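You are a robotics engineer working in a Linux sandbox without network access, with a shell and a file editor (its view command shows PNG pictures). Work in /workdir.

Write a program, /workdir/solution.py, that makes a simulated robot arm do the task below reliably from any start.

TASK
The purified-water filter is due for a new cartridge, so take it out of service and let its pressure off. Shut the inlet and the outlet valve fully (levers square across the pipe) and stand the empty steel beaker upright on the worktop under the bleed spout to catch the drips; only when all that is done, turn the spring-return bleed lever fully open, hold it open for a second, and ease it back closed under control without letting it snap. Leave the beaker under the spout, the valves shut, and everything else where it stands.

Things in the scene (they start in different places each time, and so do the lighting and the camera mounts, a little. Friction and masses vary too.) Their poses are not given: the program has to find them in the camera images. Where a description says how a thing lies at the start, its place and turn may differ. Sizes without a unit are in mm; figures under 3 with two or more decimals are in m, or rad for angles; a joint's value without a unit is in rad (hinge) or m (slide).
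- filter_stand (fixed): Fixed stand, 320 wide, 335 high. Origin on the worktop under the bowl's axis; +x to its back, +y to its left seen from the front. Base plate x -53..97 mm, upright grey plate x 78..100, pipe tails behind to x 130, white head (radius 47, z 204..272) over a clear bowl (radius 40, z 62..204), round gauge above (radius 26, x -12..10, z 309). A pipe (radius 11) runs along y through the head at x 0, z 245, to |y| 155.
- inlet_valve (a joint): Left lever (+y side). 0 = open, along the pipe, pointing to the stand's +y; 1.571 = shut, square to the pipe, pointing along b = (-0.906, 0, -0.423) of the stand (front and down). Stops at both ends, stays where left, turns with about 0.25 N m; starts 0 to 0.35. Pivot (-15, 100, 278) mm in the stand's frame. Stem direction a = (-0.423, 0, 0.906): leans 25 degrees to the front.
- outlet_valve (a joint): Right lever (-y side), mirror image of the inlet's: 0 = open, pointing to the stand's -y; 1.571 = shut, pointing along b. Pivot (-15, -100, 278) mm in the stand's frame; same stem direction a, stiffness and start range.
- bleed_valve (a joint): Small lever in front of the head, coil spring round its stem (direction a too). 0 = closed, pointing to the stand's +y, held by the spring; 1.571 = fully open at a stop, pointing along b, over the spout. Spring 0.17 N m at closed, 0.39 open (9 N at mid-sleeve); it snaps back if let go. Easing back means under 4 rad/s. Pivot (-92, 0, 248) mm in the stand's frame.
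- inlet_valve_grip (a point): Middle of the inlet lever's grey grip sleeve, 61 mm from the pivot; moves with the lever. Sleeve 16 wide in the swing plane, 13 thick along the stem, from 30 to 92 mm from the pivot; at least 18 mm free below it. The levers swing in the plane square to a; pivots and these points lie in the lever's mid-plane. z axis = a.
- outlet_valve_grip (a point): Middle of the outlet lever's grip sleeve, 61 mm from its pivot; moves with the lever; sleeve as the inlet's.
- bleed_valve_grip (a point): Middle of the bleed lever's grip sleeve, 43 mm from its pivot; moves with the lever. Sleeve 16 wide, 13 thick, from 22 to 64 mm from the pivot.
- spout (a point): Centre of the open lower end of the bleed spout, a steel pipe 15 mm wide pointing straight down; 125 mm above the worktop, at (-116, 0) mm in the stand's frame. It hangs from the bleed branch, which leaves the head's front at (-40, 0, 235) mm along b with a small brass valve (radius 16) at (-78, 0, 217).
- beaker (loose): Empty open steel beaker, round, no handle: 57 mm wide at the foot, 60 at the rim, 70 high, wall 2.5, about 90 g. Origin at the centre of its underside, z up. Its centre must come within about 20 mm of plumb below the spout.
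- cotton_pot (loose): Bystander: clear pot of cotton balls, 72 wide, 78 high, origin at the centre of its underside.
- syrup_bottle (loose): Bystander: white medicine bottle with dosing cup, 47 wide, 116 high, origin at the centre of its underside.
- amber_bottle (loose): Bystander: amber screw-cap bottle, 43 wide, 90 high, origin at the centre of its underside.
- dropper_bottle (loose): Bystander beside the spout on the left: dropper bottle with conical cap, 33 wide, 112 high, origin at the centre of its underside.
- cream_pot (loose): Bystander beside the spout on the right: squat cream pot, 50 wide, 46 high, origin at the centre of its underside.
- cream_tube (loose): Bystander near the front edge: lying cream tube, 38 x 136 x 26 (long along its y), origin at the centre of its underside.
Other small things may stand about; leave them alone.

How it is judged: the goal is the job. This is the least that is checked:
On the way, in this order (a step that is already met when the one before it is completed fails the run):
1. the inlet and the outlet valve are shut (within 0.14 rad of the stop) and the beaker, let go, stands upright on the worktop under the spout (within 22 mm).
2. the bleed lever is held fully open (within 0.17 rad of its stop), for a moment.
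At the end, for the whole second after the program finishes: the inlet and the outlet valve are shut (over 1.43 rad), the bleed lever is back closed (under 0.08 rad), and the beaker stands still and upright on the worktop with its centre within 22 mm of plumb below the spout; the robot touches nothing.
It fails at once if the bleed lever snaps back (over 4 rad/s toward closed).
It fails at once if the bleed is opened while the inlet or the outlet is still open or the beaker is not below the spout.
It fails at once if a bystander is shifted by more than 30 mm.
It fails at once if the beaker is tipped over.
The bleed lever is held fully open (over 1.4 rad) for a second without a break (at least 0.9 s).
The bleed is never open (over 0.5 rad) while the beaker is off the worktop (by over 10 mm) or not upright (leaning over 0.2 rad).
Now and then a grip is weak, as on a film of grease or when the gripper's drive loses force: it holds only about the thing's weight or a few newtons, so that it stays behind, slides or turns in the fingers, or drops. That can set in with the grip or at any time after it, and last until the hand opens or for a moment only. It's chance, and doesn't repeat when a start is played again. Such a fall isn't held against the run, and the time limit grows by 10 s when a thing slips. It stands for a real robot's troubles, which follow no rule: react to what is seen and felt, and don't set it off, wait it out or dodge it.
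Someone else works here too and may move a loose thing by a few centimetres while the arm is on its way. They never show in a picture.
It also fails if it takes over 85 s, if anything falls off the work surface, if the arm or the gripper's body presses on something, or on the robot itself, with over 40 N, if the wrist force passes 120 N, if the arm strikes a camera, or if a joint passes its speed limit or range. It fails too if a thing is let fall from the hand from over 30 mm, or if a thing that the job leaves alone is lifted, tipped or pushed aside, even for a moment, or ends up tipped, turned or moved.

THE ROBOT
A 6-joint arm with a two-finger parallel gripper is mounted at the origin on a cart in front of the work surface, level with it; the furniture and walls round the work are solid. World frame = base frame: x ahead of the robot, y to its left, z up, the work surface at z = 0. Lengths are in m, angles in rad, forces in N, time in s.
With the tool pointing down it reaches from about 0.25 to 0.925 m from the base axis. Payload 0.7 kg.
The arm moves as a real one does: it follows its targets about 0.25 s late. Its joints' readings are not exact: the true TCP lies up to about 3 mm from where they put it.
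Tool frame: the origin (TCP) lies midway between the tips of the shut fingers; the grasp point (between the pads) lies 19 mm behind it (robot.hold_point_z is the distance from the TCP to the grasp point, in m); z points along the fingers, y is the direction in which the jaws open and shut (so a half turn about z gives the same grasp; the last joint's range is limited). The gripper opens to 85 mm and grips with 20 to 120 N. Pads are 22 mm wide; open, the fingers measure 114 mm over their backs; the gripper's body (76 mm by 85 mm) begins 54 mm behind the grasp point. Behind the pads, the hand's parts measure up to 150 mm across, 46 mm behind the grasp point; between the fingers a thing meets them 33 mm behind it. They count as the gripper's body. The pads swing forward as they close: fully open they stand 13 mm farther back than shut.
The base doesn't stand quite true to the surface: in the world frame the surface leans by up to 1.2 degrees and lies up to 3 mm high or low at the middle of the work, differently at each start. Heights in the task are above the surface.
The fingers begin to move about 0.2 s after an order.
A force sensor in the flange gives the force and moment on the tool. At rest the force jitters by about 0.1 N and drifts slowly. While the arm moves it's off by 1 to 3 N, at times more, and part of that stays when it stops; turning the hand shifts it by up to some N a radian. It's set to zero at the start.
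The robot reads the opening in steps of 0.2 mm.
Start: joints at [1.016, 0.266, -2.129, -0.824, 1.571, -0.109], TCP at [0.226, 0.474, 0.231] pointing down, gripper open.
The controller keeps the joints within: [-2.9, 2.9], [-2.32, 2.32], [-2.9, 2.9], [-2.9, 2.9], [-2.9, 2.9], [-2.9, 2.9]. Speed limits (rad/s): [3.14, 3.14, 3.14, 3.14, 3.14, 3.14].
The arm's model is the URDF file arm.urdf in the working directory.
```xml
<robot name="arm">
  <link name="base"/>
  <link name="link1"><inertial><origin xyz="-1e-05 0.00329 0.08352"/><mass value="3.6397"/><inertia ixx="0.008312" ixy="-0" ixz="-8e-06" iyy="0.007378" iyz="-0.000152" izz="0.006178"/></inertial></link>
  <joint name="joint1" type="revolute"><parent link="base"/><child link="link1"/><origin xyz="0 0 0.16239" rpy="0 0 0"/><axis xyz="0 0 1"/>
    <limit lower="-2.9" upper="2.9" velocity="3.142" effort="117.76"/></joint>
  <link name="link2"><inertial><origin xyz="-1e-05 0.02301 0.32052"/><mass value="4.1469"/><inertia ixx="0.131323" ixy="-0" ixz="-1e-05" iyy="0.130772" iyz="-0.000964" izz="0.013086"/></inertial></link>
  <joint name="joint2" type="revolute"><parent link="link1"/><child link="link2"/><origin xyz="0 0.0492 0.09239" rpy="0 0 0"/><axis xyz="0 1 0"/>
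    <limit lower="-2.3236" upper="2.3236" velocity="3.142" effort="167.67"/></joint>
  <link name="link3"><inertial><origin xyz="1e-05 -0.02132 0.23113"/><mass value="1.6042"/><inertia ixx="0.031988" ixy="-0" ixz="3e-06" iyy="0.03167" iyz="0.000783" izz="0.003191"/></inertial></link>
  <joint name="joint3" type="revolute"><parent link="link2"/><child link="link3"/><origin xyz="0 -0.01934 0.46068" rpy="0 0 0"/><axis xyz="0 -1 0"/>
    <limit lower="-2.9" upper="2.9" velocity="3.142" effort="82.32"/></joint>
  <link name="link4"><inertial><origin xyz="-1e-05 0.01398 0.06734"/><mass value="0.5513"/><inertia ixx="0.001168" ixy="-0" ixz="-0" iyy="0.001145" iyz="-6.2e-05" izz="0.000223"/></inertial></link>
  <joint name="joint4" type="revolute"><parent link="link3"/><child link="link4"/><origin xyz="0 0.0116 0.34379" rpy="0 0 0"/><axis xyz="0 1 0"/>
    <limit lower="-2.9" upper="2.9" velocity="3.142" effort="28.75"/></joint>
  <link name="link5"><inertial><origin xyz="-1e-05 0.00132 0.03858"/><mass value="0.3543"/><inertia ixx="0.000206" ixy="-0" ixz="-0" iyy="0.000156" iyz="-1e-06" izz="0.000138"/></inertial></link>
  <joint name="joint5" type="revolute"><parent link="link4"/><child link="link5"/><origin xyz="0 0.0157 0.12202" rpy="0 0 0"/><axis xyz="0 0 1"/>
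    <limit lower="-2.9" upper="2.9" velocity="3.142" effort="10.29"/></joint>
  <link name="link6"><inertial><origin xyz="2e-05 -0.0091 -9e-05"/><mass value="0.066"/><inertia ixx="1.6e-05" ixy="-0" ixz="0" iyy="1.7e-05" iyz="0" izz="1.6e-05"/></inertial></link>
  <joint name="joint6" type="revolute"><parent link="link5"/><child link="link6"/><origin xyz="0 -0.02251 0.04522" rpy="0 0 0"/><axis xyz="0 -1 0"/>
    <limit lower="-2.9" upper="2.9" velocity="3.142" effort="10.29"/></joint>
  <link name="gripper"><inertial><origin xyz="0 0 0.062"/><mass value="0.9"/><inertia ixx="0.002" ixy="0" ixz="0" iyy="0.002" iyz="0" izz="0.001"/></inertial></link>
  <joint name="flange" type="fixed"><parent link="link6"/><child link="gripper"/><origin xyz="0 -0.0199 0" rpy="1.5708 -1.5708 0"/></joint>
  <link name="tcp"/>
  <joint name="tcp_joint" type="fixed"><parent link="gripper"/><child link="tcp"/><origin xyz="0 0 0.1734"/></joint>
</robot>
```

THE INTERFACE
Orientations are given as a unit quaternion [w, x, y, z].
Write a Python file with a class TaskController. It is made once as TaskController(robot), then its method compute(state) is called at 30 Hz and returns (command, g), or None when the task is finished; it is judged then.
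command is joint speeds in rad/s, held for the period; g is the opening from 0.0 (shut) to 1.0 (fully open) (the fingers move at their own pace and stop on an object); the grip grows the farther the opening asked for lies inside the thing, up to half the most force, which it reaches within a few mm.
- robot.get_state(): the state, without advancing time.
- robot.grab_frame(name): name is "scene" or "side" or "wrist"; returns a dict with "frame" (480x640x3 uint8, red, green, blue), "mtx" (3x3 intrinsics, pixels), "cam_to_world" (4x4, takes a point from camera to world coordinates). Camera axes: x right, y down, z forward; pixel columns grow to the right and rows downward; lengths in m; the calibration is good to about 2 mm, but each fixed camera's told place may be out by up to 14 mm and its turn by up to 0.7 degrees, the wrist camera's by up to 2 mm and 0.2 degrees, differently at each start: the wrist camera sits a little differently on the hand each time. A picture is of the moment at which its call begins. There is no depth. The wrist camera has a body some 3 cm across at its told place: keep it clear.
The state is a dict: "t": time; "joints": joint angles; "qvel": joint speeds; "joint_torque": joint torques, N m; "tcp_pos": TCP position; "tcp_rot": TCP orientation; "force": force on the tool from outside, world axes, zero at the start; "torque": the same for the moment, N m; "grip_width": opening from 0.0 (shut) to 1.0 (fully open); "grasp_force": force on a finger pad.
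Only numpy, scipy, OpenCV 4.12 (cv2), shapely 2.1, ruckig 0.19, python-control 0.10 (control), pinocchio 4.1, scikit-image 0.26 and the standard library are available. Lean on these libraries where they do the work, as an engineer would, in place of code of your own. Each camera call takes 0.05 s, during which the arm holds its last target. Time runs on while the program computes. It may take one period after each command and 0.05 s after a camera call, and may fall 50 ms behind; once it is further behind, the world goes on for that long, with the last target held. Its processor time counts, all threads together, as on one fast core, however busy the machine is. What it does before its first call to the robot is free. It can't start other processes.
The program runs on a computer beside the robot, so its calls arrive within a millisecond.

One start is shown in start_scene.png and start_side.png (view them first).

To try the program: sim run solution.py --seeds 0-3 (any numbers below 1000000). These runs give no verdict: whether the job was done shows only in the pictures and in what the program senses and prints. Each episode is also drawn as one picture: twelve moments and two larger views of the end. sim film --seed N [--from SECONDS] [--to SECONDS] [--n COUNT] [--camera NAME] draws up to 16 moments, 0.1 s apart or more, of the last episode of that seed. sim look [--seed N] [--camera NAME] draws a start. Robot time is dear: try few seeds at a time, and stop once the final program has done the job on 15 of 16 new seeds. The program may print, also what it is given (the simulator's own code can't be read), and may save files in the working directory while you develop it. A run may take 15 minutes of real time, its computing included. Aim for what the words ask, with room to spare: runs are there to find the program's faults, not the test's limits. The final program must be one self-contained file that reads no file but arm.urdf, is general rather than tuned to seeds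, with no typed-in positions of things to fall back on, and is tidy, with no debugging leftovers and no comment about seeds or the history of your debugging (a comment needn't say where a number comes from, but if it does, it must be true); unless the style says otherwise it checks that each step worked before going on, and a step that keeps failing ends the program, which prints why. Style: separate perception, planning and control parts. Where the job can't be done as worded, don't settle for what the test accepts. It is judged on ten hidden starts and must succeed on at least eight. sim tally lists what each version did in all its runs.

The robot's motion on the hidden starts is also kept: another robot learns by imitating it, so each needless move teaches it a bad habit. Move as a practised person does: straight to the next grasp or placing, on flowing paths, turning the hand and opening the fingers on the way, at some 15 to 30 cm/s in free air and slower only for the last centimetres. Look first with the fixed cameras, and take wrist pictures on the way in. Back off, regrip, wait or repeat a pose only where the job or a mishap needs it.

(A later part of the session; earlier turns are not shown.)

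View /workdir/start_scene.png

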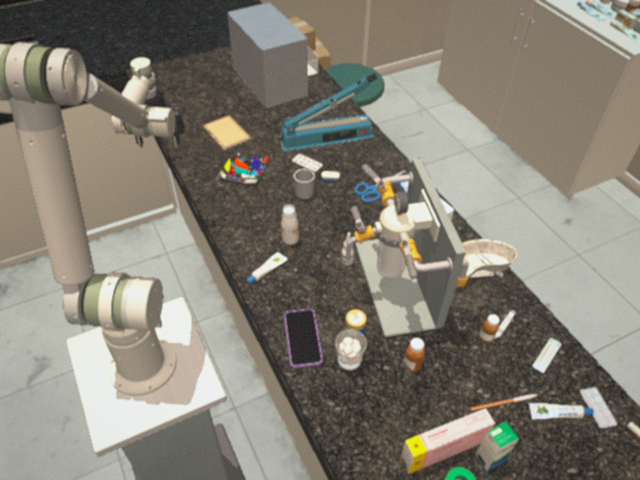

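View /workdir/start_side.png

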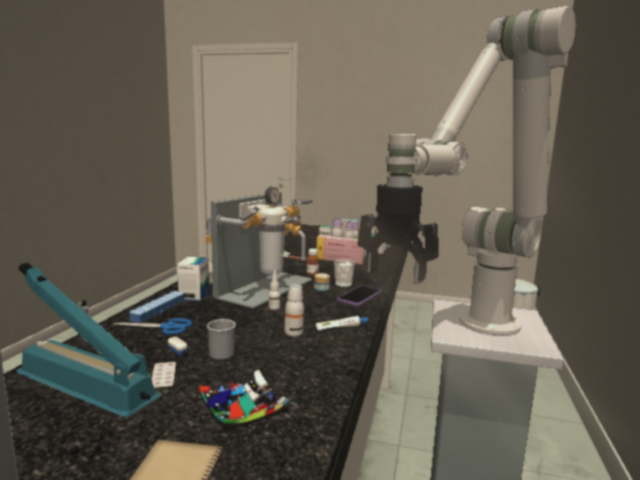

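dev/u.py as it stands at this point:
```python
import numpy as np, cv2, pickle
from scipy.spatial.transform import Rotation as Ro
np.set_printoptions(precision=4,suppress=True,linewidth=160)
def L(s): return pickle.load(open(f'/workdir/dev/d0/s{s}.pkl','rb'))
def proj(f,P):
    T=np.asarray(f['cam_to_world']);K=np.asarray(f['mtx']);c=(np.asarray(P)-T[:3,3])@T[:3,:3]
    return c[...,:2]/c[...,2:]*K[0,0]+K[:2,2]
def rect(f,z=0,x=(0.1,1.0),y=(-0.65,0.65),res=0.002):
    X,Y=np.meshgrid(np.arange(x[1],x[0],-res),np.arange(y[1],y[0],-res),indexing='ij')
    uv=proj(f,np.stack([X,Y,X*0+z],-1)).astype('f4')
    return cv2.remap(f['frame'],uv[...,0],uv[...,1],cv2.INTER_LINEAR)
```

```bash
mkdir -p /workdir/dev/src; cd /workdir/dev/src; cat > a_geometry.py <<'E'
"""Take the water filter out of service and let its pressure off.

The arm swings the inlet and the outlet lever shut with its closed fingertips, carries the
beaker under the spout in a slanting side grip, and then swings the bleed lever open, holds
it and lets it follow the fingertips slowly back.

Parts: geometry (robot and stand), perception, planning, control, and the job itself.
Long computations are generators, so that they run in slices while the arm keeps moving.
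A hand pose is (x, y, z, yaw, pitch) of the TCP with the jaws level; pitch is the angle of
the fingers below the horizontal. Lengths are in m, angles in rad.
"""
import time
from collections import deque
from dataclasses import dataclass

import cv2
import numpy as np
import pinocchio
from scipy import ndimage
from scipy.interpolate import BSpline, CubicSpline, PchipInterpolator
from scipy.optimize import least_squares
from scipy.spatial.transform import Rotation

cv2.setNumThreads(1)


class JobFailed(Exception):
    """A step cannot be done; the message says why."""


# ======================================================================================
# Geometry
# ======================================================================================

EX, EY, EZ = np.eye(3)

# The stand, in its own frame.
STEM = np.array([-0.423, 0.0, 0.906])
SQUARE = np.array([-0.906, 0.0, -0.423])
SPOUT_FOOT = np.array([-0.116, 0.0, 0.0])
BRASS_BODIES = np.array([[0.0, 0.1, 0.245], [0.0, -0.1, 0.245], [-0.078, 0.0, 0.217]])
SLEEVE_HALF_WIDTH = 0.008
CAP_RADIUS, CAP_HEIGHT = 0.0065, 0.006      # dark cap on each pivot, as seen in wrist pictures


@dataclass(frozen=True)
class Lever:
    name: str
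    pivot: tuple
    side: int           # at angle 0 it points along side * y
    length: float
    push_radius: float
    stop_force: float   # a push well above what turning it takes


INLET = Lever("inlet", (-0.015, 0.1, 0.278), 1, 0.092, 0.066, 11.0)
OUTLET = Lever("outlet", (-0.015, -0.1, 0.278), -1, 0.092, 0.066, 11.0)
BLEED = Lever("bleed", (-0.092, 0.0, 0.248), 1, 0.064, 0.045, 16.0)
LEVERS = (INLET, OUTLET, BLEED)

STAND_BOXES = np.array([[[-0.053, -0.16, 0.0], [0.097, 0.16, 0.012]],       # base plate
                        [[0.078, -0.16, 0.0], [0.130, 0.16, 0.320]],        # upright plate
                        [[0.0, -0.06, 0.205], [0.078, 0.06, 0.285]]])       # bracket
STAND_CAPSULES = [                                                          # inlet and outlet shut
    ((0, 0, 0.092), (0, 0, 0.245), 0.050),                                  # bowl and head
    ((-0.006, 0, 0.309), (0.004, 0, 0.309), 0.027),                         # gauge
    ((0, -0.14, 0.245), (0, 0.14, 0.245), 0.018),                           # pipe and valves
    ((-0.040, 0, 0.235), (-0.092, 0, 0.211), 0.017),                        # bleed branch
    ((-0.092, 0, 0.211), (-0.116, 0, 0.200), 0.008),
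    ((-0.116, 0, 0.200), (-0.116, 0, 0.130), 0.008),                        # spout
    ((-0.078, 0, 0.217), BLEED.pivot, 0.012),
    (BLEED.pivot, BLEED.pivot + (BLEED.length - 0.007) * EY, 0.009),
    *[((0, 0.145 * v.side, 0.245), (0.08, 0.145 * v.side, 0.245), 0.012) for v in (INLET, OUTLET)],
    *[(v.pivot, v.pivot + (v.length - 0.007) * SQUARE, 0.010) for v in (INLET, OUTLET)]]

BEAKER_RADIUS, BEAKER_HEIGHT, BEAKER_WALL = 0.030, 0.070, 0.0025

STROKE = 0.085
BEAKER_OPENING = 2 * BEAKER_RADIUS / STROKE
FINGERTIP_HALF = (0.011, 0.0073)            # shut fingertips, along the tool's x and y


class Frame:
    """A rigid placement."""

    def __init__(self, rotation, origin):
        self.rotation, self.origin = rotation, origin

    @property
    def yaw(self):
        return np.arctan2(self.rotation[1, 0], self.rotation[0, 0])

    def to_world(self, points):
        return np.asarray(points) @ self.rotation.T + self.origin

    def to_local(self, points):
        return (np.asarray(points) - self.origin) @ self.rotation


def vectors(*components):
    return np.stack(np.broadcast_arrays(*components), axis=-1)


def tool_axes(poses):
    """Rows are the tool's x, y and z axes, for poses of any leading shape."""
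    cy, sy = np.cos(poses[..., 3]), np.sin(poses[..., 3])
    cp, sp = np.cos(poses[..., 4]), np.sin(poses[..., 4])
    return np.stack([vectors(cy * sp, sy * sp, cp), vectors(sy, -cy, 0.0),
                     vectors(cy * cp, sy * cp, -sp)], axis=-2)


def hand_pose(state):
    x, y, z = Rotation.from_quat(np.roll(state["tcp_rot"], -1)).as_matrix().T
    return np.array([*state["tcp_pos"], np.arctan2(y[0], -y[1]), np.arctan2(-z[2], x[2])])


def moved(pose, step):
    return pose + np.r_[step, 0.0, 0.0]


def segment_distance(points, start, end):
    along = end - start
    share = ((points - start) * along).sum(-1) / (along * along).sum(-1)
    return np.linalg.norm(points - start - np.clip(share, 0, 1)[..., None] * along, axis=-1)


def pad_setback(opening):
    return 0.013 * opening ** 2.8


def hand_spheres(opening):
    """Rows (x, y, z, radius) in the tool frame that cover the gripper and the wrist camera."""
    gap, back = opening * STROKE / 2, pad_setback(opening)
    finger = [(0.004, gap + 0.005, -back - 0.006, 0.008), (0.004, gap + 0.007, -back - 0.020, 0.009),
              (0.005, gap + 0.008, -back - 0.034, 0.011), (0.006, 0.020 + 0.8 * gap, -0.050, 0.014),
              (0.005, 0.048 + 0.3 * gap, -0.066, 0.014), (0.006, 0.015 + 0.3 * gap, -0.066, 0.014),
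              (0.005, 0.048, -0.088, 0.014)]
    body = [(0.018, 0.021, z, 0.021) for z in (-0.093, -0.122, -0.152)]
    rows = [(i * x, j * y, z, r) for x, y, z, r in finger + body for i in (1, -1) for j in (1, -1)]
    rows += [(x, y, -0.082, 0.009) for x in (0.029, -0.029) for y in (-0.018, 0.0, 0.018)]
    return np.array(rows + [(0.0786, 0.0, -0.1425, 0.020)])


class Arm:
    """Closed-form kinematics for whole arrays of poses (elbow up, wrist as at the start)."""
    FOREARM_RADIUS = 0.027

    def __init__(self):
        model = pinocchio.buildModelFromUrdf("arm.urdf")
        steps = np.array([placement.translation for placement in model.jointPlacements][1:])
        tcp = model.frames[model.getFrameId("tcp")].placement.translation
        self.shoulder_height = steps[0, 2] + steps[1, 2]
        self.upper, self.fore = steps[2, 2], steps[3, 2]
        self.wrist_link = steps[4, 2] + steps[5, 2]
        self.side_offset = steps[1:5, 1].sum()
        self.tool_length = -steps[5, 1] - tcp[1]
        self.limits = np.array(model.upperPositionLimit)

    def joints(self, poses):
        x, y, z = np.moveaxis(tool_axes(poses), -2, 0)
        wrist = poses[..., :3] - self.tool_length * z
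        radius = np.maximum(np.hypot(wrist[..., 0], wrist[..., 1]), 2 * self.side_offset)
        q1 = np.arctan2(wrist[..., 1], wrist[..., 0]) - np.arcsin(self.side_offset / radius)
        out, left = vectors(np.cos(q1), np.sin(q1), 0.0), vectors(-np.sin(q1), np.cos(q1), 0.0)
        lean = np.arctan2(-z[..., 2], (z * out).sum(-1))
        link = np.sin(lean)[..., None] * out + np.cos(lean)[..., None] * EZ
        joint4 = wrist - self.wrist_link * link
        ahead, up = (joint4 * out).sum(-1), joint4[..., 2] - self.shoulder_height
        span, a, b = np.hypot(ahead, up), self.upper, self.fore
        q3 = -np.arccos(np.clip((span ** 2 - a * a - b * b) / (2 * a * b), -1, 1))
        q2 = np.arctan2(ahead, up) - np.arctan2(-b * np.sin(q3), a + b * np.cos(q3))
        q5 = np.arccos(np.clip(-(z * left).sum(-1), -1, 1))
        q6 = np.arctan2(-(link * y).sum(-1), (link * x).sum(-1))
        return vectors(q1, q2, q3, lean - q2 + q3, q5, q6)

    def spheres(self, poses, q):
        """Centres and radii of spheres over the links, and the wrist's gaps to the forearm."""
        out = vectors(np.cos(q[..., 0]), np.sin(q[..., 0]), 0.0)
        left = np.cross(EZ, out)

        def link(angle):
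            return np.sin(angle)[..., None] * out + np.cos(angle)[..., None] * EZ

        elbow = self.shoulder_height * EZ + self.upper * link(q[..., 1])
        joint4 = elbow + self.fore * link(q[..., 1] - q[..., 2])
        z = tool_axes(poses)[..., 2, :]
        wrist, root = poses[..., :3] - self.tool_length * z, joint4 + self.side_offset * left
        parts = [(wrist - 0.03 * z, 0.029), (wrist, 0.030), (wrist + 0.03 * z, 0.029)]
        parts += [(root + s * (wrist - root), 0.032) for s in (0.75, 0.5, 0.25, 0.0)]
        parts += [(joint4 + s * left, 0.036) for s in (0.02, -0.015)]
        parts += [(joint4 + s * (elbow - joint4), 0.032) for s in (0.15, 0.3, 0.45, 0.6, 0.75)]
        parts += [(elbow + s * left, 0.060) for s in (0.01, 0.09)]
        centres = np.stack([centre for centre, _ in parts], axis=-2)
        radii = np.array([radius for _, radius in parts])
        forearm = [(end + 0.005 * left)[..., None, :] for end in (elbow, joint4)]
        gaps = segment_distance(centres[..., :4, :], *forearm) - radii[:4] - self.FOREARM_RADIUS
        return centres, radii, gaps


E
cat > b_perception.py <<'E'
# ======================================================================================
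# Perception
# ======================================================================================

# Grid over the part of the world that the arm can work in; rows run along y, columns along x.
CELL = 0.005
GRID_ORIGIN = np.array([0.15, -0.70, 0.0])
GRID_SIZE = (150, 280)
GRID_X, GRID_Y = np.meshgrid(*(GRID_ORIGIN[i] + CELL * np.arange(GRID_SIZE[i]) for i in (0, 1)))


def disc(radius):
    return cv2.getStructuringElement(cv2.MORPH_ELLIPSE, (2 * radius + 1, 2 * radius + 1))


class View:
    """One picture, its camera, and where the hand was when it was taken."""

    def __init__(self, name, shot, state):
        self.on_hand = name == "wrist"
        self.image = np.ascontiguousarray(shot["frame"])
        self.intrinsics = np.array(shot["mtx"], float)
        placement = np.asarray(shot["cam_to_world"])
        self.camera = Frame(placement[:3, :3], placement[:3, 3])
        self.pose, self.opening = hand_pose(state), np.clip(state["grip_width"], 0, 1)
        self.grey = cv2.cvtColor(self.image, cv2.COLOR_RGB2GRAY)
        self.log_grey = cv2.log(self.grey.astype(np.float32) + 10)

    def project(self, points):
        local = self.camera.to_local(points)
        return local[..., :2] / np.maximum(local[..., 2:], 1e-3) * self.intrinsics[0, 0] + self.intrinsics[:2, 2]

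    def shows(self, points, border=0):
        pixels = self.project(points)
        return ((pixels >= border) & (pixels < np.array(self.grey.shape[::-1]) - 1 - border)).all(-1)

    def sample(self, image, points):
        pixels = self.project(points).astype(np.float32)
        return cv2.remap(image, pixels, None, cv2.INTER_LINEAR)

    def rectify(self, image, origin, column_step, row_step, size, border=cv2.BORDER_CONSTANT):
        """The image as it would look painted on a plane."""
        plane = np.column_stack([column_step, row_step, origin - self.camera.origin])
        return cv2.warpPerspective(image, self.intrinsics @ self.camera.rotation.T @ plane, size,
                                   flags=cv2.INTER_LINEAR | cv2.WARP_INVERSE_MAP, borderMode=border)

    def on_grid(self, image, height):
        return self.rectify(image, GRID_ORIGIN + height * EZ, CELL * EX, CELL * EY, GRID_SIZE)

    def brass(self):
        hsv = cv2.cvtColor(self.image, cv2.COLOR_RGB2HSV)
        return cv2.inRange(hsv, (14, 120, 70), (27, 255, 255)).astype(np.float32) / 255

    def align_to(self, stand):
        """Take out a fixed camera's aiming error, using the brass valves as marks."""
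        brass = cv2.GaussianBlur(self.brass(), (0, 0), 3)
        overlap = sum(cv2.getRectSubPix(brass, (49, 49), tuple(pixel))
                      for pixel in self.project(stand.to_world(BRASS_BODIES)))
        self.intrinsics[:2, 2] += np.array(cv2.minMaxLoc(overlap)[3]) - 24

    def hidden(self, stand):
        """Mask of the pixels covered by the hand or by the stand's plates."""
        mask = np.zeros_like(self.grey)
        spheres = hand_spheres(self.opening)[:-1]
        centres = spheres[:, :3] @ tool_axes(self.pose) + self.pose[:3]
        depths = self.camera.to_local(centres)[:, 2]
        for pixel, depth, radius in zip(self.project(centres), depths, spheres[:, 3]):
            if depth > 0.05:
                size = (radius + (0.002 if self.on_hand else 0.012)) * self.intrinsics[0, 0] / depth
                cv2.circle(mask, tuple(pixel.astype(int)), int(size), 1, -1)
        for box in STAND_BOXES[:2]:
            corners = stand.to_world(np.stack(np.meshgrid(*box.T), -1).reshape(-1, 3))
            if (self.camera.to_local(corners)[:, 2] > 0.03).all():
                cv2.fillConvexPoly(mask, cv2.convexHull(self.project(corners).astype(np.int32)), 1)
        return mask


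def edge_directions(patch):
    """Brightness gradient, scaled so that any clear edge has about unit length."""
    patch = cv2.GaussianBlur(patch, (0, 0), 0.8)
    gx, gy = cv2.Sobel(patch, -1, 1, 0, scale=0.125), cv2.Sobel(patch, -1, 0, 1, scale=0.125)
    length = cv2.magnitude(gx, gy) + 0.025
    return gx / length, gy / length


def circle_response(edges, radius):
    """Near +1 at the centre of a dark disc of this radius (pixels), near -1 for a bright one."""
    reach = int(radius + 3)
    y, x = np.mgrid[-reach:reach + 1, -reach:reach + 1].astype(np.float32)
    distance = np.hypot(x, y) + 1e-6
    weight = np.exp(-0.5 * ((distance - radius) / 0.7) ** 2)
    weight /= weight.sum() * distance
    return cv2.filter2D(edges[0], -1, weight * x) + cv2.filter2D(edges[1], -1, weight * y)


class StandTracker:
    """The stand's pose: first from its brass valves in the fixed cameras, then from the
    caps on the lever pivots in wrist pictures."""
    CAPS = np.array([lever.pivot for lever in LEVERS]) + CAP_HEIGHT * STEM
    CENTRE = np.array([-0.02, 0.0, 0.26])
    SPREAD = np.array([0.015, 0.015, 0.004, 0.008, 0.008, 0.06])    # of the first guess

    def __init__(self, scene, side):
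        brass = [(view, weight * np.sqrt(cv2.GaussianBlur(view.brass(), (0, 0), 5).clip(0)))
                 for view, weight in ((scene, 1.0), (side, 0.3))]

        def best(xs, ys, yaws):
            x, y, yaw = (axis.reshape(len(xs), -1) for axis in np.meshgrid(xs, ys, yaws, indexing="ij"))
            c, s = np.cos(yaw), np.sin(yaw)
            score = sum(view.sample(image, vectors(x + c * u - s * v, y + s * u + c * v, w))
                        for view, image in brass for u, v, w in BRASS_BODIES)
            top = score.argmax()
            return np.array([x.flat[top], y.flat[top], yaw.flat[top]]), score.flat[top]

        rough, _ = best(np.arange(0.35, 0.9, 0.012), np.arange(-0.45, 0.45, 0.012), np.arange(-0.7, 0.71, 0.1))
        (x, y, yaw), score = best(*(at + np.linspace(-span, span, 15) for at, span in zip(rough, (0.02, 0.02, 0.14))))
        if score < 1.3:
            raise JobFailed("the filter stand is not to be seen")
        centre = Rotation.from_rotvec(yaw * EZ).apply(self.CENTRE) + (x, y, 0.0)
        self.guess = self.fit = np.r_[centre, 0.0, 0.0, yaw]
        self.frame = self._frame(self.fit)
        self.sightings = []     # (cap, camera position, ray)
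        self.confirmed = np.zeros(len(LEVERS), int)

    def _frame(self, fit):
        rotation = Rotation.from_euler("xyz", fit[3:]).as_matrix()
        return Frame(rotation, fit[:3] - rotation @ self.CENTRE)

    def has_seen(self, lever):
        """Whether wrist pictures that agree with the pose have shown this lever's pivot."""
        return self.confirmed[LEVERS.index(lever)] >= 2

    def update(self, view):
        step, before = 0.0005, len(self.sightings)
        across, along, stem = (self.frame.rotation @ axis for axis in (SQUARE, EY, STEM))
        for index, cap in enumerate(self.frame.to_world(self.CAPS)):
            sight = view.camera.origin - cap
            if not view.shows(cap, 10) or sight @ stem < 0.7 * np.linalg.norm(sight):
                continue
            reach = 35 if self.confirmed[index] >= 2 else 80
            corner = cap - reach * step * (across + along)
            patch = view.rectify(view.log_grey, corner, step * across, step * along, (2 * reach + 1,) * 2,
                                 cv2.BORDER_REPLICATE)
            _, score, _, (column, row) = cv2.minMaxLoc(circle_response(edge_directions(patch), CAP_RADIUS / step))
            if score > 0.62:
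                ray = corner + step * (column * across + row * along) - view.camera.origin
                self.sightings.append((index, view.camera.origin, ray / np.linalg.norm(ray)))
        if len(self.sightings) > before:
            self._solve()

    def _solve(self):
        caps, eyes, rays = (np.array(column) for column in zip(*self.sightings))

        def misses(fit):
            return np.cross(self._frame(fit).to_world(self.CAPS[caps]) - eyes, rays) / 0.0007

        self.fit = least_squares(lambda fit: np.r_[misses(fit).ravel(), (fit - self.guess) / self.SPREAD],
                                 self.fit, x_scale=self.SPREAD, loss="soft_l1", max_nfev=12, ftol=1e-3).x
        self.frame = self._frame(self.fit)
        agreeing = np.linalg.norm(misses(self.fit), axis=1) < 4
        self.confirmed = np.bincount(caps[agreeing], minlength=len(LEVERS))


def rim_response(view, corner, step, size, blur):
    """How well each point of a level plane passes for the centre of the beaker's rim: a thin
    bright ring. blur is how far the picture smears the ring's two edges apart."""
    edges = edge_directions(view.rectify(view.log_grey, corner, step * EX, step * EY, size, cv2.BORDER_REPLICATE))
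    inner = circle_response(edges, (BEAKER_RADIUS - BEAKER_WALL - blur) / step)
    outer = -circle_response(edges, (BEAKER_RADIUS + blur) / step)
    return (inner + outer) / 4 + np.minimum(inner, outer) / 2


def fit_beaker(view, near, reach):
    """The centre of the upright beaker's underside from a wrist picture, or None.
    The rim's apparent size gives its distance."""
    step = 0.001
    half = int((reach + 0.04) / step)
    corner = near + (-half * step, -half * step, BEAKER_HEIGHT)
    if not (view.camera.to_local(corner + half * step * (EX + EY))[2] > 0.05):
        return None
    response = rim_response(view, corner, step, (2 * half + 1,) * 2, 0.0006)
    _, score, _, peak = cv2.minMaxLoc(response[38:-38, 38:-38])
    if score < 0.2:
        return None
    centre = corner + step * np.r_[np.array(peak) + 38, 0]
    angles = np.linspace(0, 2 * np.pi, 72, endpoint=False)
    spokes = vectors(np.cos(angles), np.sin(angles), 0.0)
    terms = np.c_[spokes[:, :2], np.ones(len(angles))]
    middle, pitch = BEAKER_RADIUS - BEAKER_WALL / 2, 0.00025
    for window in (0.005, 0.003):
        offsets = np.arange(-window - 0.003, window + 0.003, pitch)
        profiles = view.sample(view.log_grey, centre + (middle + offsets)[:, None] * spokes[:, None])
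        slope = ndimage.gaussian_filter1d(profiles, 2, axis=1, order=1)
        ridge = (np.roll(slope, 5, axis=1) - np.roll(slope, -5, axis=1))[:, 12:-12]
        found = offsets[12:-12][ridge.argmax(1)]
        clear = (ridge.max(1) > 0.02) & view.shows(centre + middle * spokes, 8)
        if clear.sum() < 30:
            return None
        fit = least_squares(lambda p: terms[clear] @ p - found[clear], np.zeros(3), lambda p: terms[clear],
                            loss="cauchy", f_scale=0.0004, x_scale=0.001, max_nfev=15)
        sight = centre + np.r_[fit.x[:2], 0] - view.camera.origin
        centre = view.camera.origin + sight * middle / (middle + fit.x[2])
    if (np.abs(fit.fun) < 0.0007).sum() < 36:
        return None
    return centre - BEAKER_HEIGHT * EZ


def bare_worktop(view):
    """Mask of the pixels that surely show the worktop: dark, colourless and finely speckled."""
    grey = cv2.GaussianBlur(view.grey, (0, 0), 0.8)
    ground = view.on_grid(grey, 0.0)[GRID_X > 0.3]
    if np.count_nonzero(ground) < 1000:
        return np.zeros_like(grey)
    level = np.percentile(ground[ground > 0], 45)
    depth, size = (0.84, 9) if view.on_hand else (0.92, 7)
    surround = cv2.morphologyEx(grey, cv2.MORPH_CLOSE, np.ones((size, size), np.uint8))
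    saturation = cv2.cvtColor(cv2.blur(view.image, (3, 3)), cv2.COLOR_RGB2HSV)[..., 1]
    specks = (grey < cv2.convertScaleAbs(surround, alpha=depth)) & (grey < 1.05 * level) & (saturation < 85)
    mask = cv2.morphologyEx(specks.astype(np.uint8), cv2.MORPH_CLOSE, disc(6 if view.on_hand else 3))
    mask = cv2.morphologyEx(mask, cv2.MORPH_OPEN, disc(5 if view.on_hand else 3))
    return cv2.erode(mask, disc(2))


class Survey:
    """What stands on the worktop. Space in front of bare worktop is carved away, picture by
    picture; whatever is left counts as an obstacle. Evidence for the beaker is gathered too."""
    LEVELS = np.arange(0.01, 0.205, 0.01)

    def __init__(self):
        self.free = np.zeros((len(self.LEVELS), *GRID_X.shape), bool)
        self.worktop = np.zeros(GRID_X.shape, np.uint8)
        self.evidence = np.zeros(GRID_X.shape, np.float32)

    def carve(self, view, stand):
        bare = bare_worktop(view) * (1 - view.hidden(stand)) * 255
        yield
        for free, level in zip(self.free, self.LEVELS):
            free |= view.on_grid(bare, level) > 200
        self.worktop |= view.on_grid(bare, 0.0) > 200
        yield

    def seek_beaker(self, view, stand):
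        fine = 3
        rim = GRID_ORIGIN + (stand.origin[2] + BEAKER_HEIGHT) * EZ
        visible = view.on_grid(1 - view.hidden(stand), rim[2])
        visible = cv2.erode(visible, disc(3))
        left, top, width, height = cv2.boundingRect(cv2.dilate(visible, disc(8)))
        for first in range(top, top + height, 70):
            rows = min(70, top + height - first)
            corner = rim + CELL * np.array([left, first - 10, 0])
            response = rim_response(view, corner, CELL / fine, (width * fine, (rows + 20) * fine),
                                    0.001 if view.on_hand else 0.002)
            response = cv2.dilate(response, disc(5))[::fine, ::fine][10:-10]
            block = np.s_[first:first + rows, left:left + width]
            self.evidence[block] += (response - 0.2) * visible[block]
            yield

    def beaker(self, stand):
        """The likeliest place of the beaker, and the weight of the evidence for it."""
        _, weight, _, cell = cv2.minMaxLoc(cv2.GaussianBlur(self.evidence, (0, 0), 1))
        return GRID_ORIGIN + np.r_[CELL * np.array(cell), stand.origin[2]], weight

    def heights(self, stand, beaker_places):
        """Height of the obstacle in each grid cell, leaving out the stand and the beaker."""
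        open_above = self.free[:-2] & self.free[1:-1] & self.free[2:]
        heights = np.where(open_above.any(0), self.LEVELS[open_above.argmax(0)], self.LEVELS[-1])
        heights[open_above[0]] = 0.0
        _, labels, stats, _ = cv2.connectedComponentsWithStats(self.worktop)
        largest = (labels == 1 + stats[1:, cv2.CC_STAT_AREA].argmax()).astype(np.uint8)
        extent = cv2.fillConvexPoly(np.zeros_like(largest), cv2.convexHull(cv2.findNonZero(largest)), 1)
        heights[cv2.erode(extent, disc(3)) == 0] = 0.0
        local = stand.to_local(vectors(GRID_X, GRID_Y, 0.0))[..., :2]
        heights[((local > STAND_BOXES[0, 0, :2] - 0.012) & (local < STAND_BOXES[0, 1, :2] + 0.012)).all(-1)] = 0.0
        for place in beaker_places:
            heights[np.hypot(GRID_X - place[0], GRID_Y - place[1]) < BEAKER_RADIUS + 0.008] = 0.0
        # Slivers narrower than any bottle are gaps between the views, not things.
        heights = heights.astype(np.float32)
        solid = cv2.morphologyEx(heights, cv2.MORPH_OPEN, disc(2))
        return np.where(cv2.dilate(solid, disc(1)) > 0.025, heights, solid)


E
cd ..; cat > t3.py <<'E'
from u import *
import os,time;os.chdir('/workdir')
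exec(open('dev/src/a_geometry.py').read()+open('dev/src/b_perception.py').read())
def drain(g):
    ts=[];t=time.process_time()
    for _ in g: ts.append(time.process_time()-t);t=time.process_time()
    return max(ts+[0])
def top(h): return cv2.resize(cv2.applyColorMap((h*1250).clip(0,255).astype('u1'),cv2.COLORMAP_JET).transpose(1,0,2)[::-1,::-1],None,fx=3,fy=3,interpolation=cv2.INTER_NEAREST)
if __name__=='__main__':
  out=[];mk=[]
  for s in (3,8):
    d=pickle.load(open(f'dev/d1/s{s}.pkl','rb'));st0=d['log'][0][0].copy();st0['grip_width']=1
    fx=[View(c,d[c],st0) for c in ('scene','side')];t=time.time();T=StandTracker(*fx);print(time.time()-t,T.fit);S=Survey()
    for i,f in enumerate(d['w'][2:17]):
        v=View('wrist',f,f['st']);t=time.time();T.update(v);t=time.time()-t
        print(i,T.fit,T.confirmed,round(t,3),round(drain(S.carve(v,T.frame)),3),round(drain(S.seek_beaker(v,T.frame)),3))
        if i in(2,11,13): mk.append(np.where(((bare_worktop(v)*(1-v.hidden(T.frame)))>0)[...,None],v.image//2+np.uint8([0,80,0]),v.image)[...,::-1])
    for v in fx:
        k=v.intrinsics[:2,2].copy();v.align_to(T.frame);print(v.intrinsics[:2,2]-k);drain(S.carve(v,T.frame));print(drain(S.seek_beaker(v,T.frame)))
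        mk.append(np.where(((bare_worktop(v)*(1-v.hidden(T.frame)))>0)[...,None],v.image//2+np.uint8([0,80,0]),v.image)[...,::-1])
    mk.append(mk[-1]*0)
    b,w=S.beaker(T.frame);print(b,w)
    for f in d['w'][10:]:
        t=time.time();print(fit_beaker(View('wrist',f,f['st']),b,.05),round(time.time()-t,3))
    out.append(np.hstack([top(S.heights(T.frame,[b])),top(S.evidence/10)]))
  cv2.imwrite('dev/m.png',np.vstack(out));cv2.imwrite('dev/m2.png',np.vstack([np.hstack(mk[i*3:i*3+3]) for i in range(4)]))
E
python3 t3.py
```

View /workdir/dev/m.png

View /workdir/dev/m2.png

```text
0.13965177536010742 [ 0.6005 -0.0205  0.26    0.      0.     -0.16  ]
0 [ 0.6005 -0.0205  0.26    0.      0.     -0.16  ] [0 0 0] 0.0 0.016 0.131
1 [ 0.6005 -0.0205  0.26    0.      0.     -0.16  ] [0 0 0] 0.0 0.013 0.132
2 [ 0.6005 -0.0205  0.26    0.      0.     -0.16  ] [0 0 0] 0.0 0.016 0.138
3 [ 0.6005 -0.0205  0.26    0.      0.     -0.16  ] [0 0 0] 0.0 0.012 0.144
4 [ 0.6055 -0.0162  0.2599 -0.0001  0.     -0.1662] [1 0 0] 0.038 0.017 0.171
5 [ 0.6053 -0.0159  0.2605  0.0002  0.     -0.1658] [2 0 0] 0.023 0.009 0.13
6 [ 0.6053 -0.0155  0.2612  0.0004  0.     -0.1658] [3 0 0] 0.015 0.009 0.133
7 [ 0.6053 -0.0155  0.2612  0.0004  0.     -0.1658] [4 0 0] 0.013 0.009 0.131
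8 [ 0.6032 -0.015   0.2598  0.0047 -0.0033 -0.1905] [5 0 1] 0.035 0.009 0.131
9 [ 0.6032 -0.0147  0.2605  0.0062 -0.0039 -0.19  ] [6 0 2] 0.033 0.009 0.132
10 [ 0.6032 -0.0147  0.2607  0.0068 -0.0041 -0.1903] [7 0 3] 0.024 0.009 0.132
11 [ 0.6031 -0.0148  0.2611  0.0027 -0.0072 -0.1919] [8 1 4] 0.042 0.009 0.127
12 [ 0.603  -0.0149  0.2611  0.0018 -0.0087 -0.1931] [8 2 4] 0.031 0.009 0.128
13 [ 0.6031 -0.015   0.2608  0.0019 -0.012  -0.1933] [8 3 5] 0.023 0.009 0.128
14 [ 0.6031 -0.0151  0.2606  0.0027 -0.0116 -0.1938] [8 4 5] 0.014 0.012 0.129
[1. 2.]
0.2513718160000007
[ 3. -4.]
0.28794100999999905
[ 0.485  -0.19    0.0009] 0.8279899954795837
None 0.077
None 0.075
[ 0.489  -0.181   0.0173] 0.084
[ 0.4885 -0.1843  0.0158] 0.085
[ 0.489  -0.1874  0.0163] 0.077
[ 0.4896 -0.1909  0.0142] 0.058
None 0.074
None 0.074
None 0.084
[ 0.4885 -0.191   0.0144] 0.085
[ 0.4877 -0.191   0.0148] 0.053
[ 0.4741 -0.1727  0.0143] 0.073
[ 0.4723 -0.1751  0.0132] 0.085
[ 0.4703 -0.1769  0.0122] 0.083
[ 0.4689 -0.1773  0.0107] 0.083
[ 0.4681 -0.1769  0.0094] 0.082
[ 0.4676 -0.1763  0.0086] 0.085
[ 0.4677 -0.1761  0.0085] 0.082
0.030862092971801758 [0.571  0.1289 0.26   0.     0.     0.32  ]
0 [0.571  0.1289 0.26   0.     0.     0.32  ] [0 0 0] 0.0 0.009 0.126
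1 [0.571  0.1289 0.26   0.     0.     0.32  ] [0 0 0] 0.0 0.009 0.127
2 [ 0.5663  0.1453  0.2596 -0.0003 -0.      0.3217] [1 0 0] 0.026 0.009 0.129
3 [ 0.5658  0.146   0.2608  0.0002 -0.      0.3222] [2 0 0] 0.023 0.01 0.129
4 [ 0.5657  0.1464  0.2615  0.0005 -0.      0.3224] [3 0 0] 0.013 0.009 0.129
5 [ 0.5656  0.1467  0.2622  0.0007 -0.      0.3224] [4 0 0] 0.014 0.01 0.134
6 [ 0.5654  0.1469  0.2625  0.0008 -0.      0.3226] [5 0 0] 0.013 0.009 0.13
7 [ 0.5653  0.147   0.2625  0.0008 -0.      0.3227] [6 0 0] 0.014 0.01 0.13
8 [ 0.5659  0.147   0.2622 -0.0005  0.0008  0.3284] [7 0 1] 0.032 0.009 0.13
9 [ 0.566   0.1467  0.2616 -0.0023  0.0021  0.3291] [8 0 2] 0.031 0.009 0.129
10 [ 0.5662  0.1464  0.2609 -0.0041  0.0032  0.3299] [9 0 3] 0.024 0.009 0.127
11 [ 0.5664  0.1461  0.261  -0.0101  0.0013  0.3292] [10  1  4] 0.041 0.009 0.129
12 [ 0.5665  0.146   0.2609 -0.0104  0.0002  0.3295] [10  2  5] 0.031 0.009 0.128
13 [ 0.5666  0.1459  0.2604 -0.0071  0.0008  0.3306] [10  3  6] 0.023 0.01 0.127
14 [ 0.5666  0.1459  0.2602 -0.0044  0.002   0.3311] [10  4  6] 0.013 0.009 0.128
[6. 4.]
0.18643728300000006
[ 3. -7.]
0.18893438599999968
[ 0.495  -0.13    0.0001] 0.37027835845947266
None 0.045
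None 0.046
None 0.045
[ 0.4931 -0.1226  0.0233] 0.052
[ 0.4955 -0.1252  0.0246] 0.05
None 0.045
None 0.045
None 0.045
None 0.045
None 0.052
None 0.052
[ 0.4931 -0.1358  0.0178] 0.051
[ 0.4908 -0.1396  0.0167] 0.051
[ 0.4885 -0.1418  0.015 ] 0.049
[ 0.4871 -0.1418  0.0129] 0.05
[ 0.4865 -0.1409  0.0112] 0.049
[ 0.4864 -0.1402  0.0103] 0.049
[ 0.4865 -0.1402  0.0101] 0.05
```

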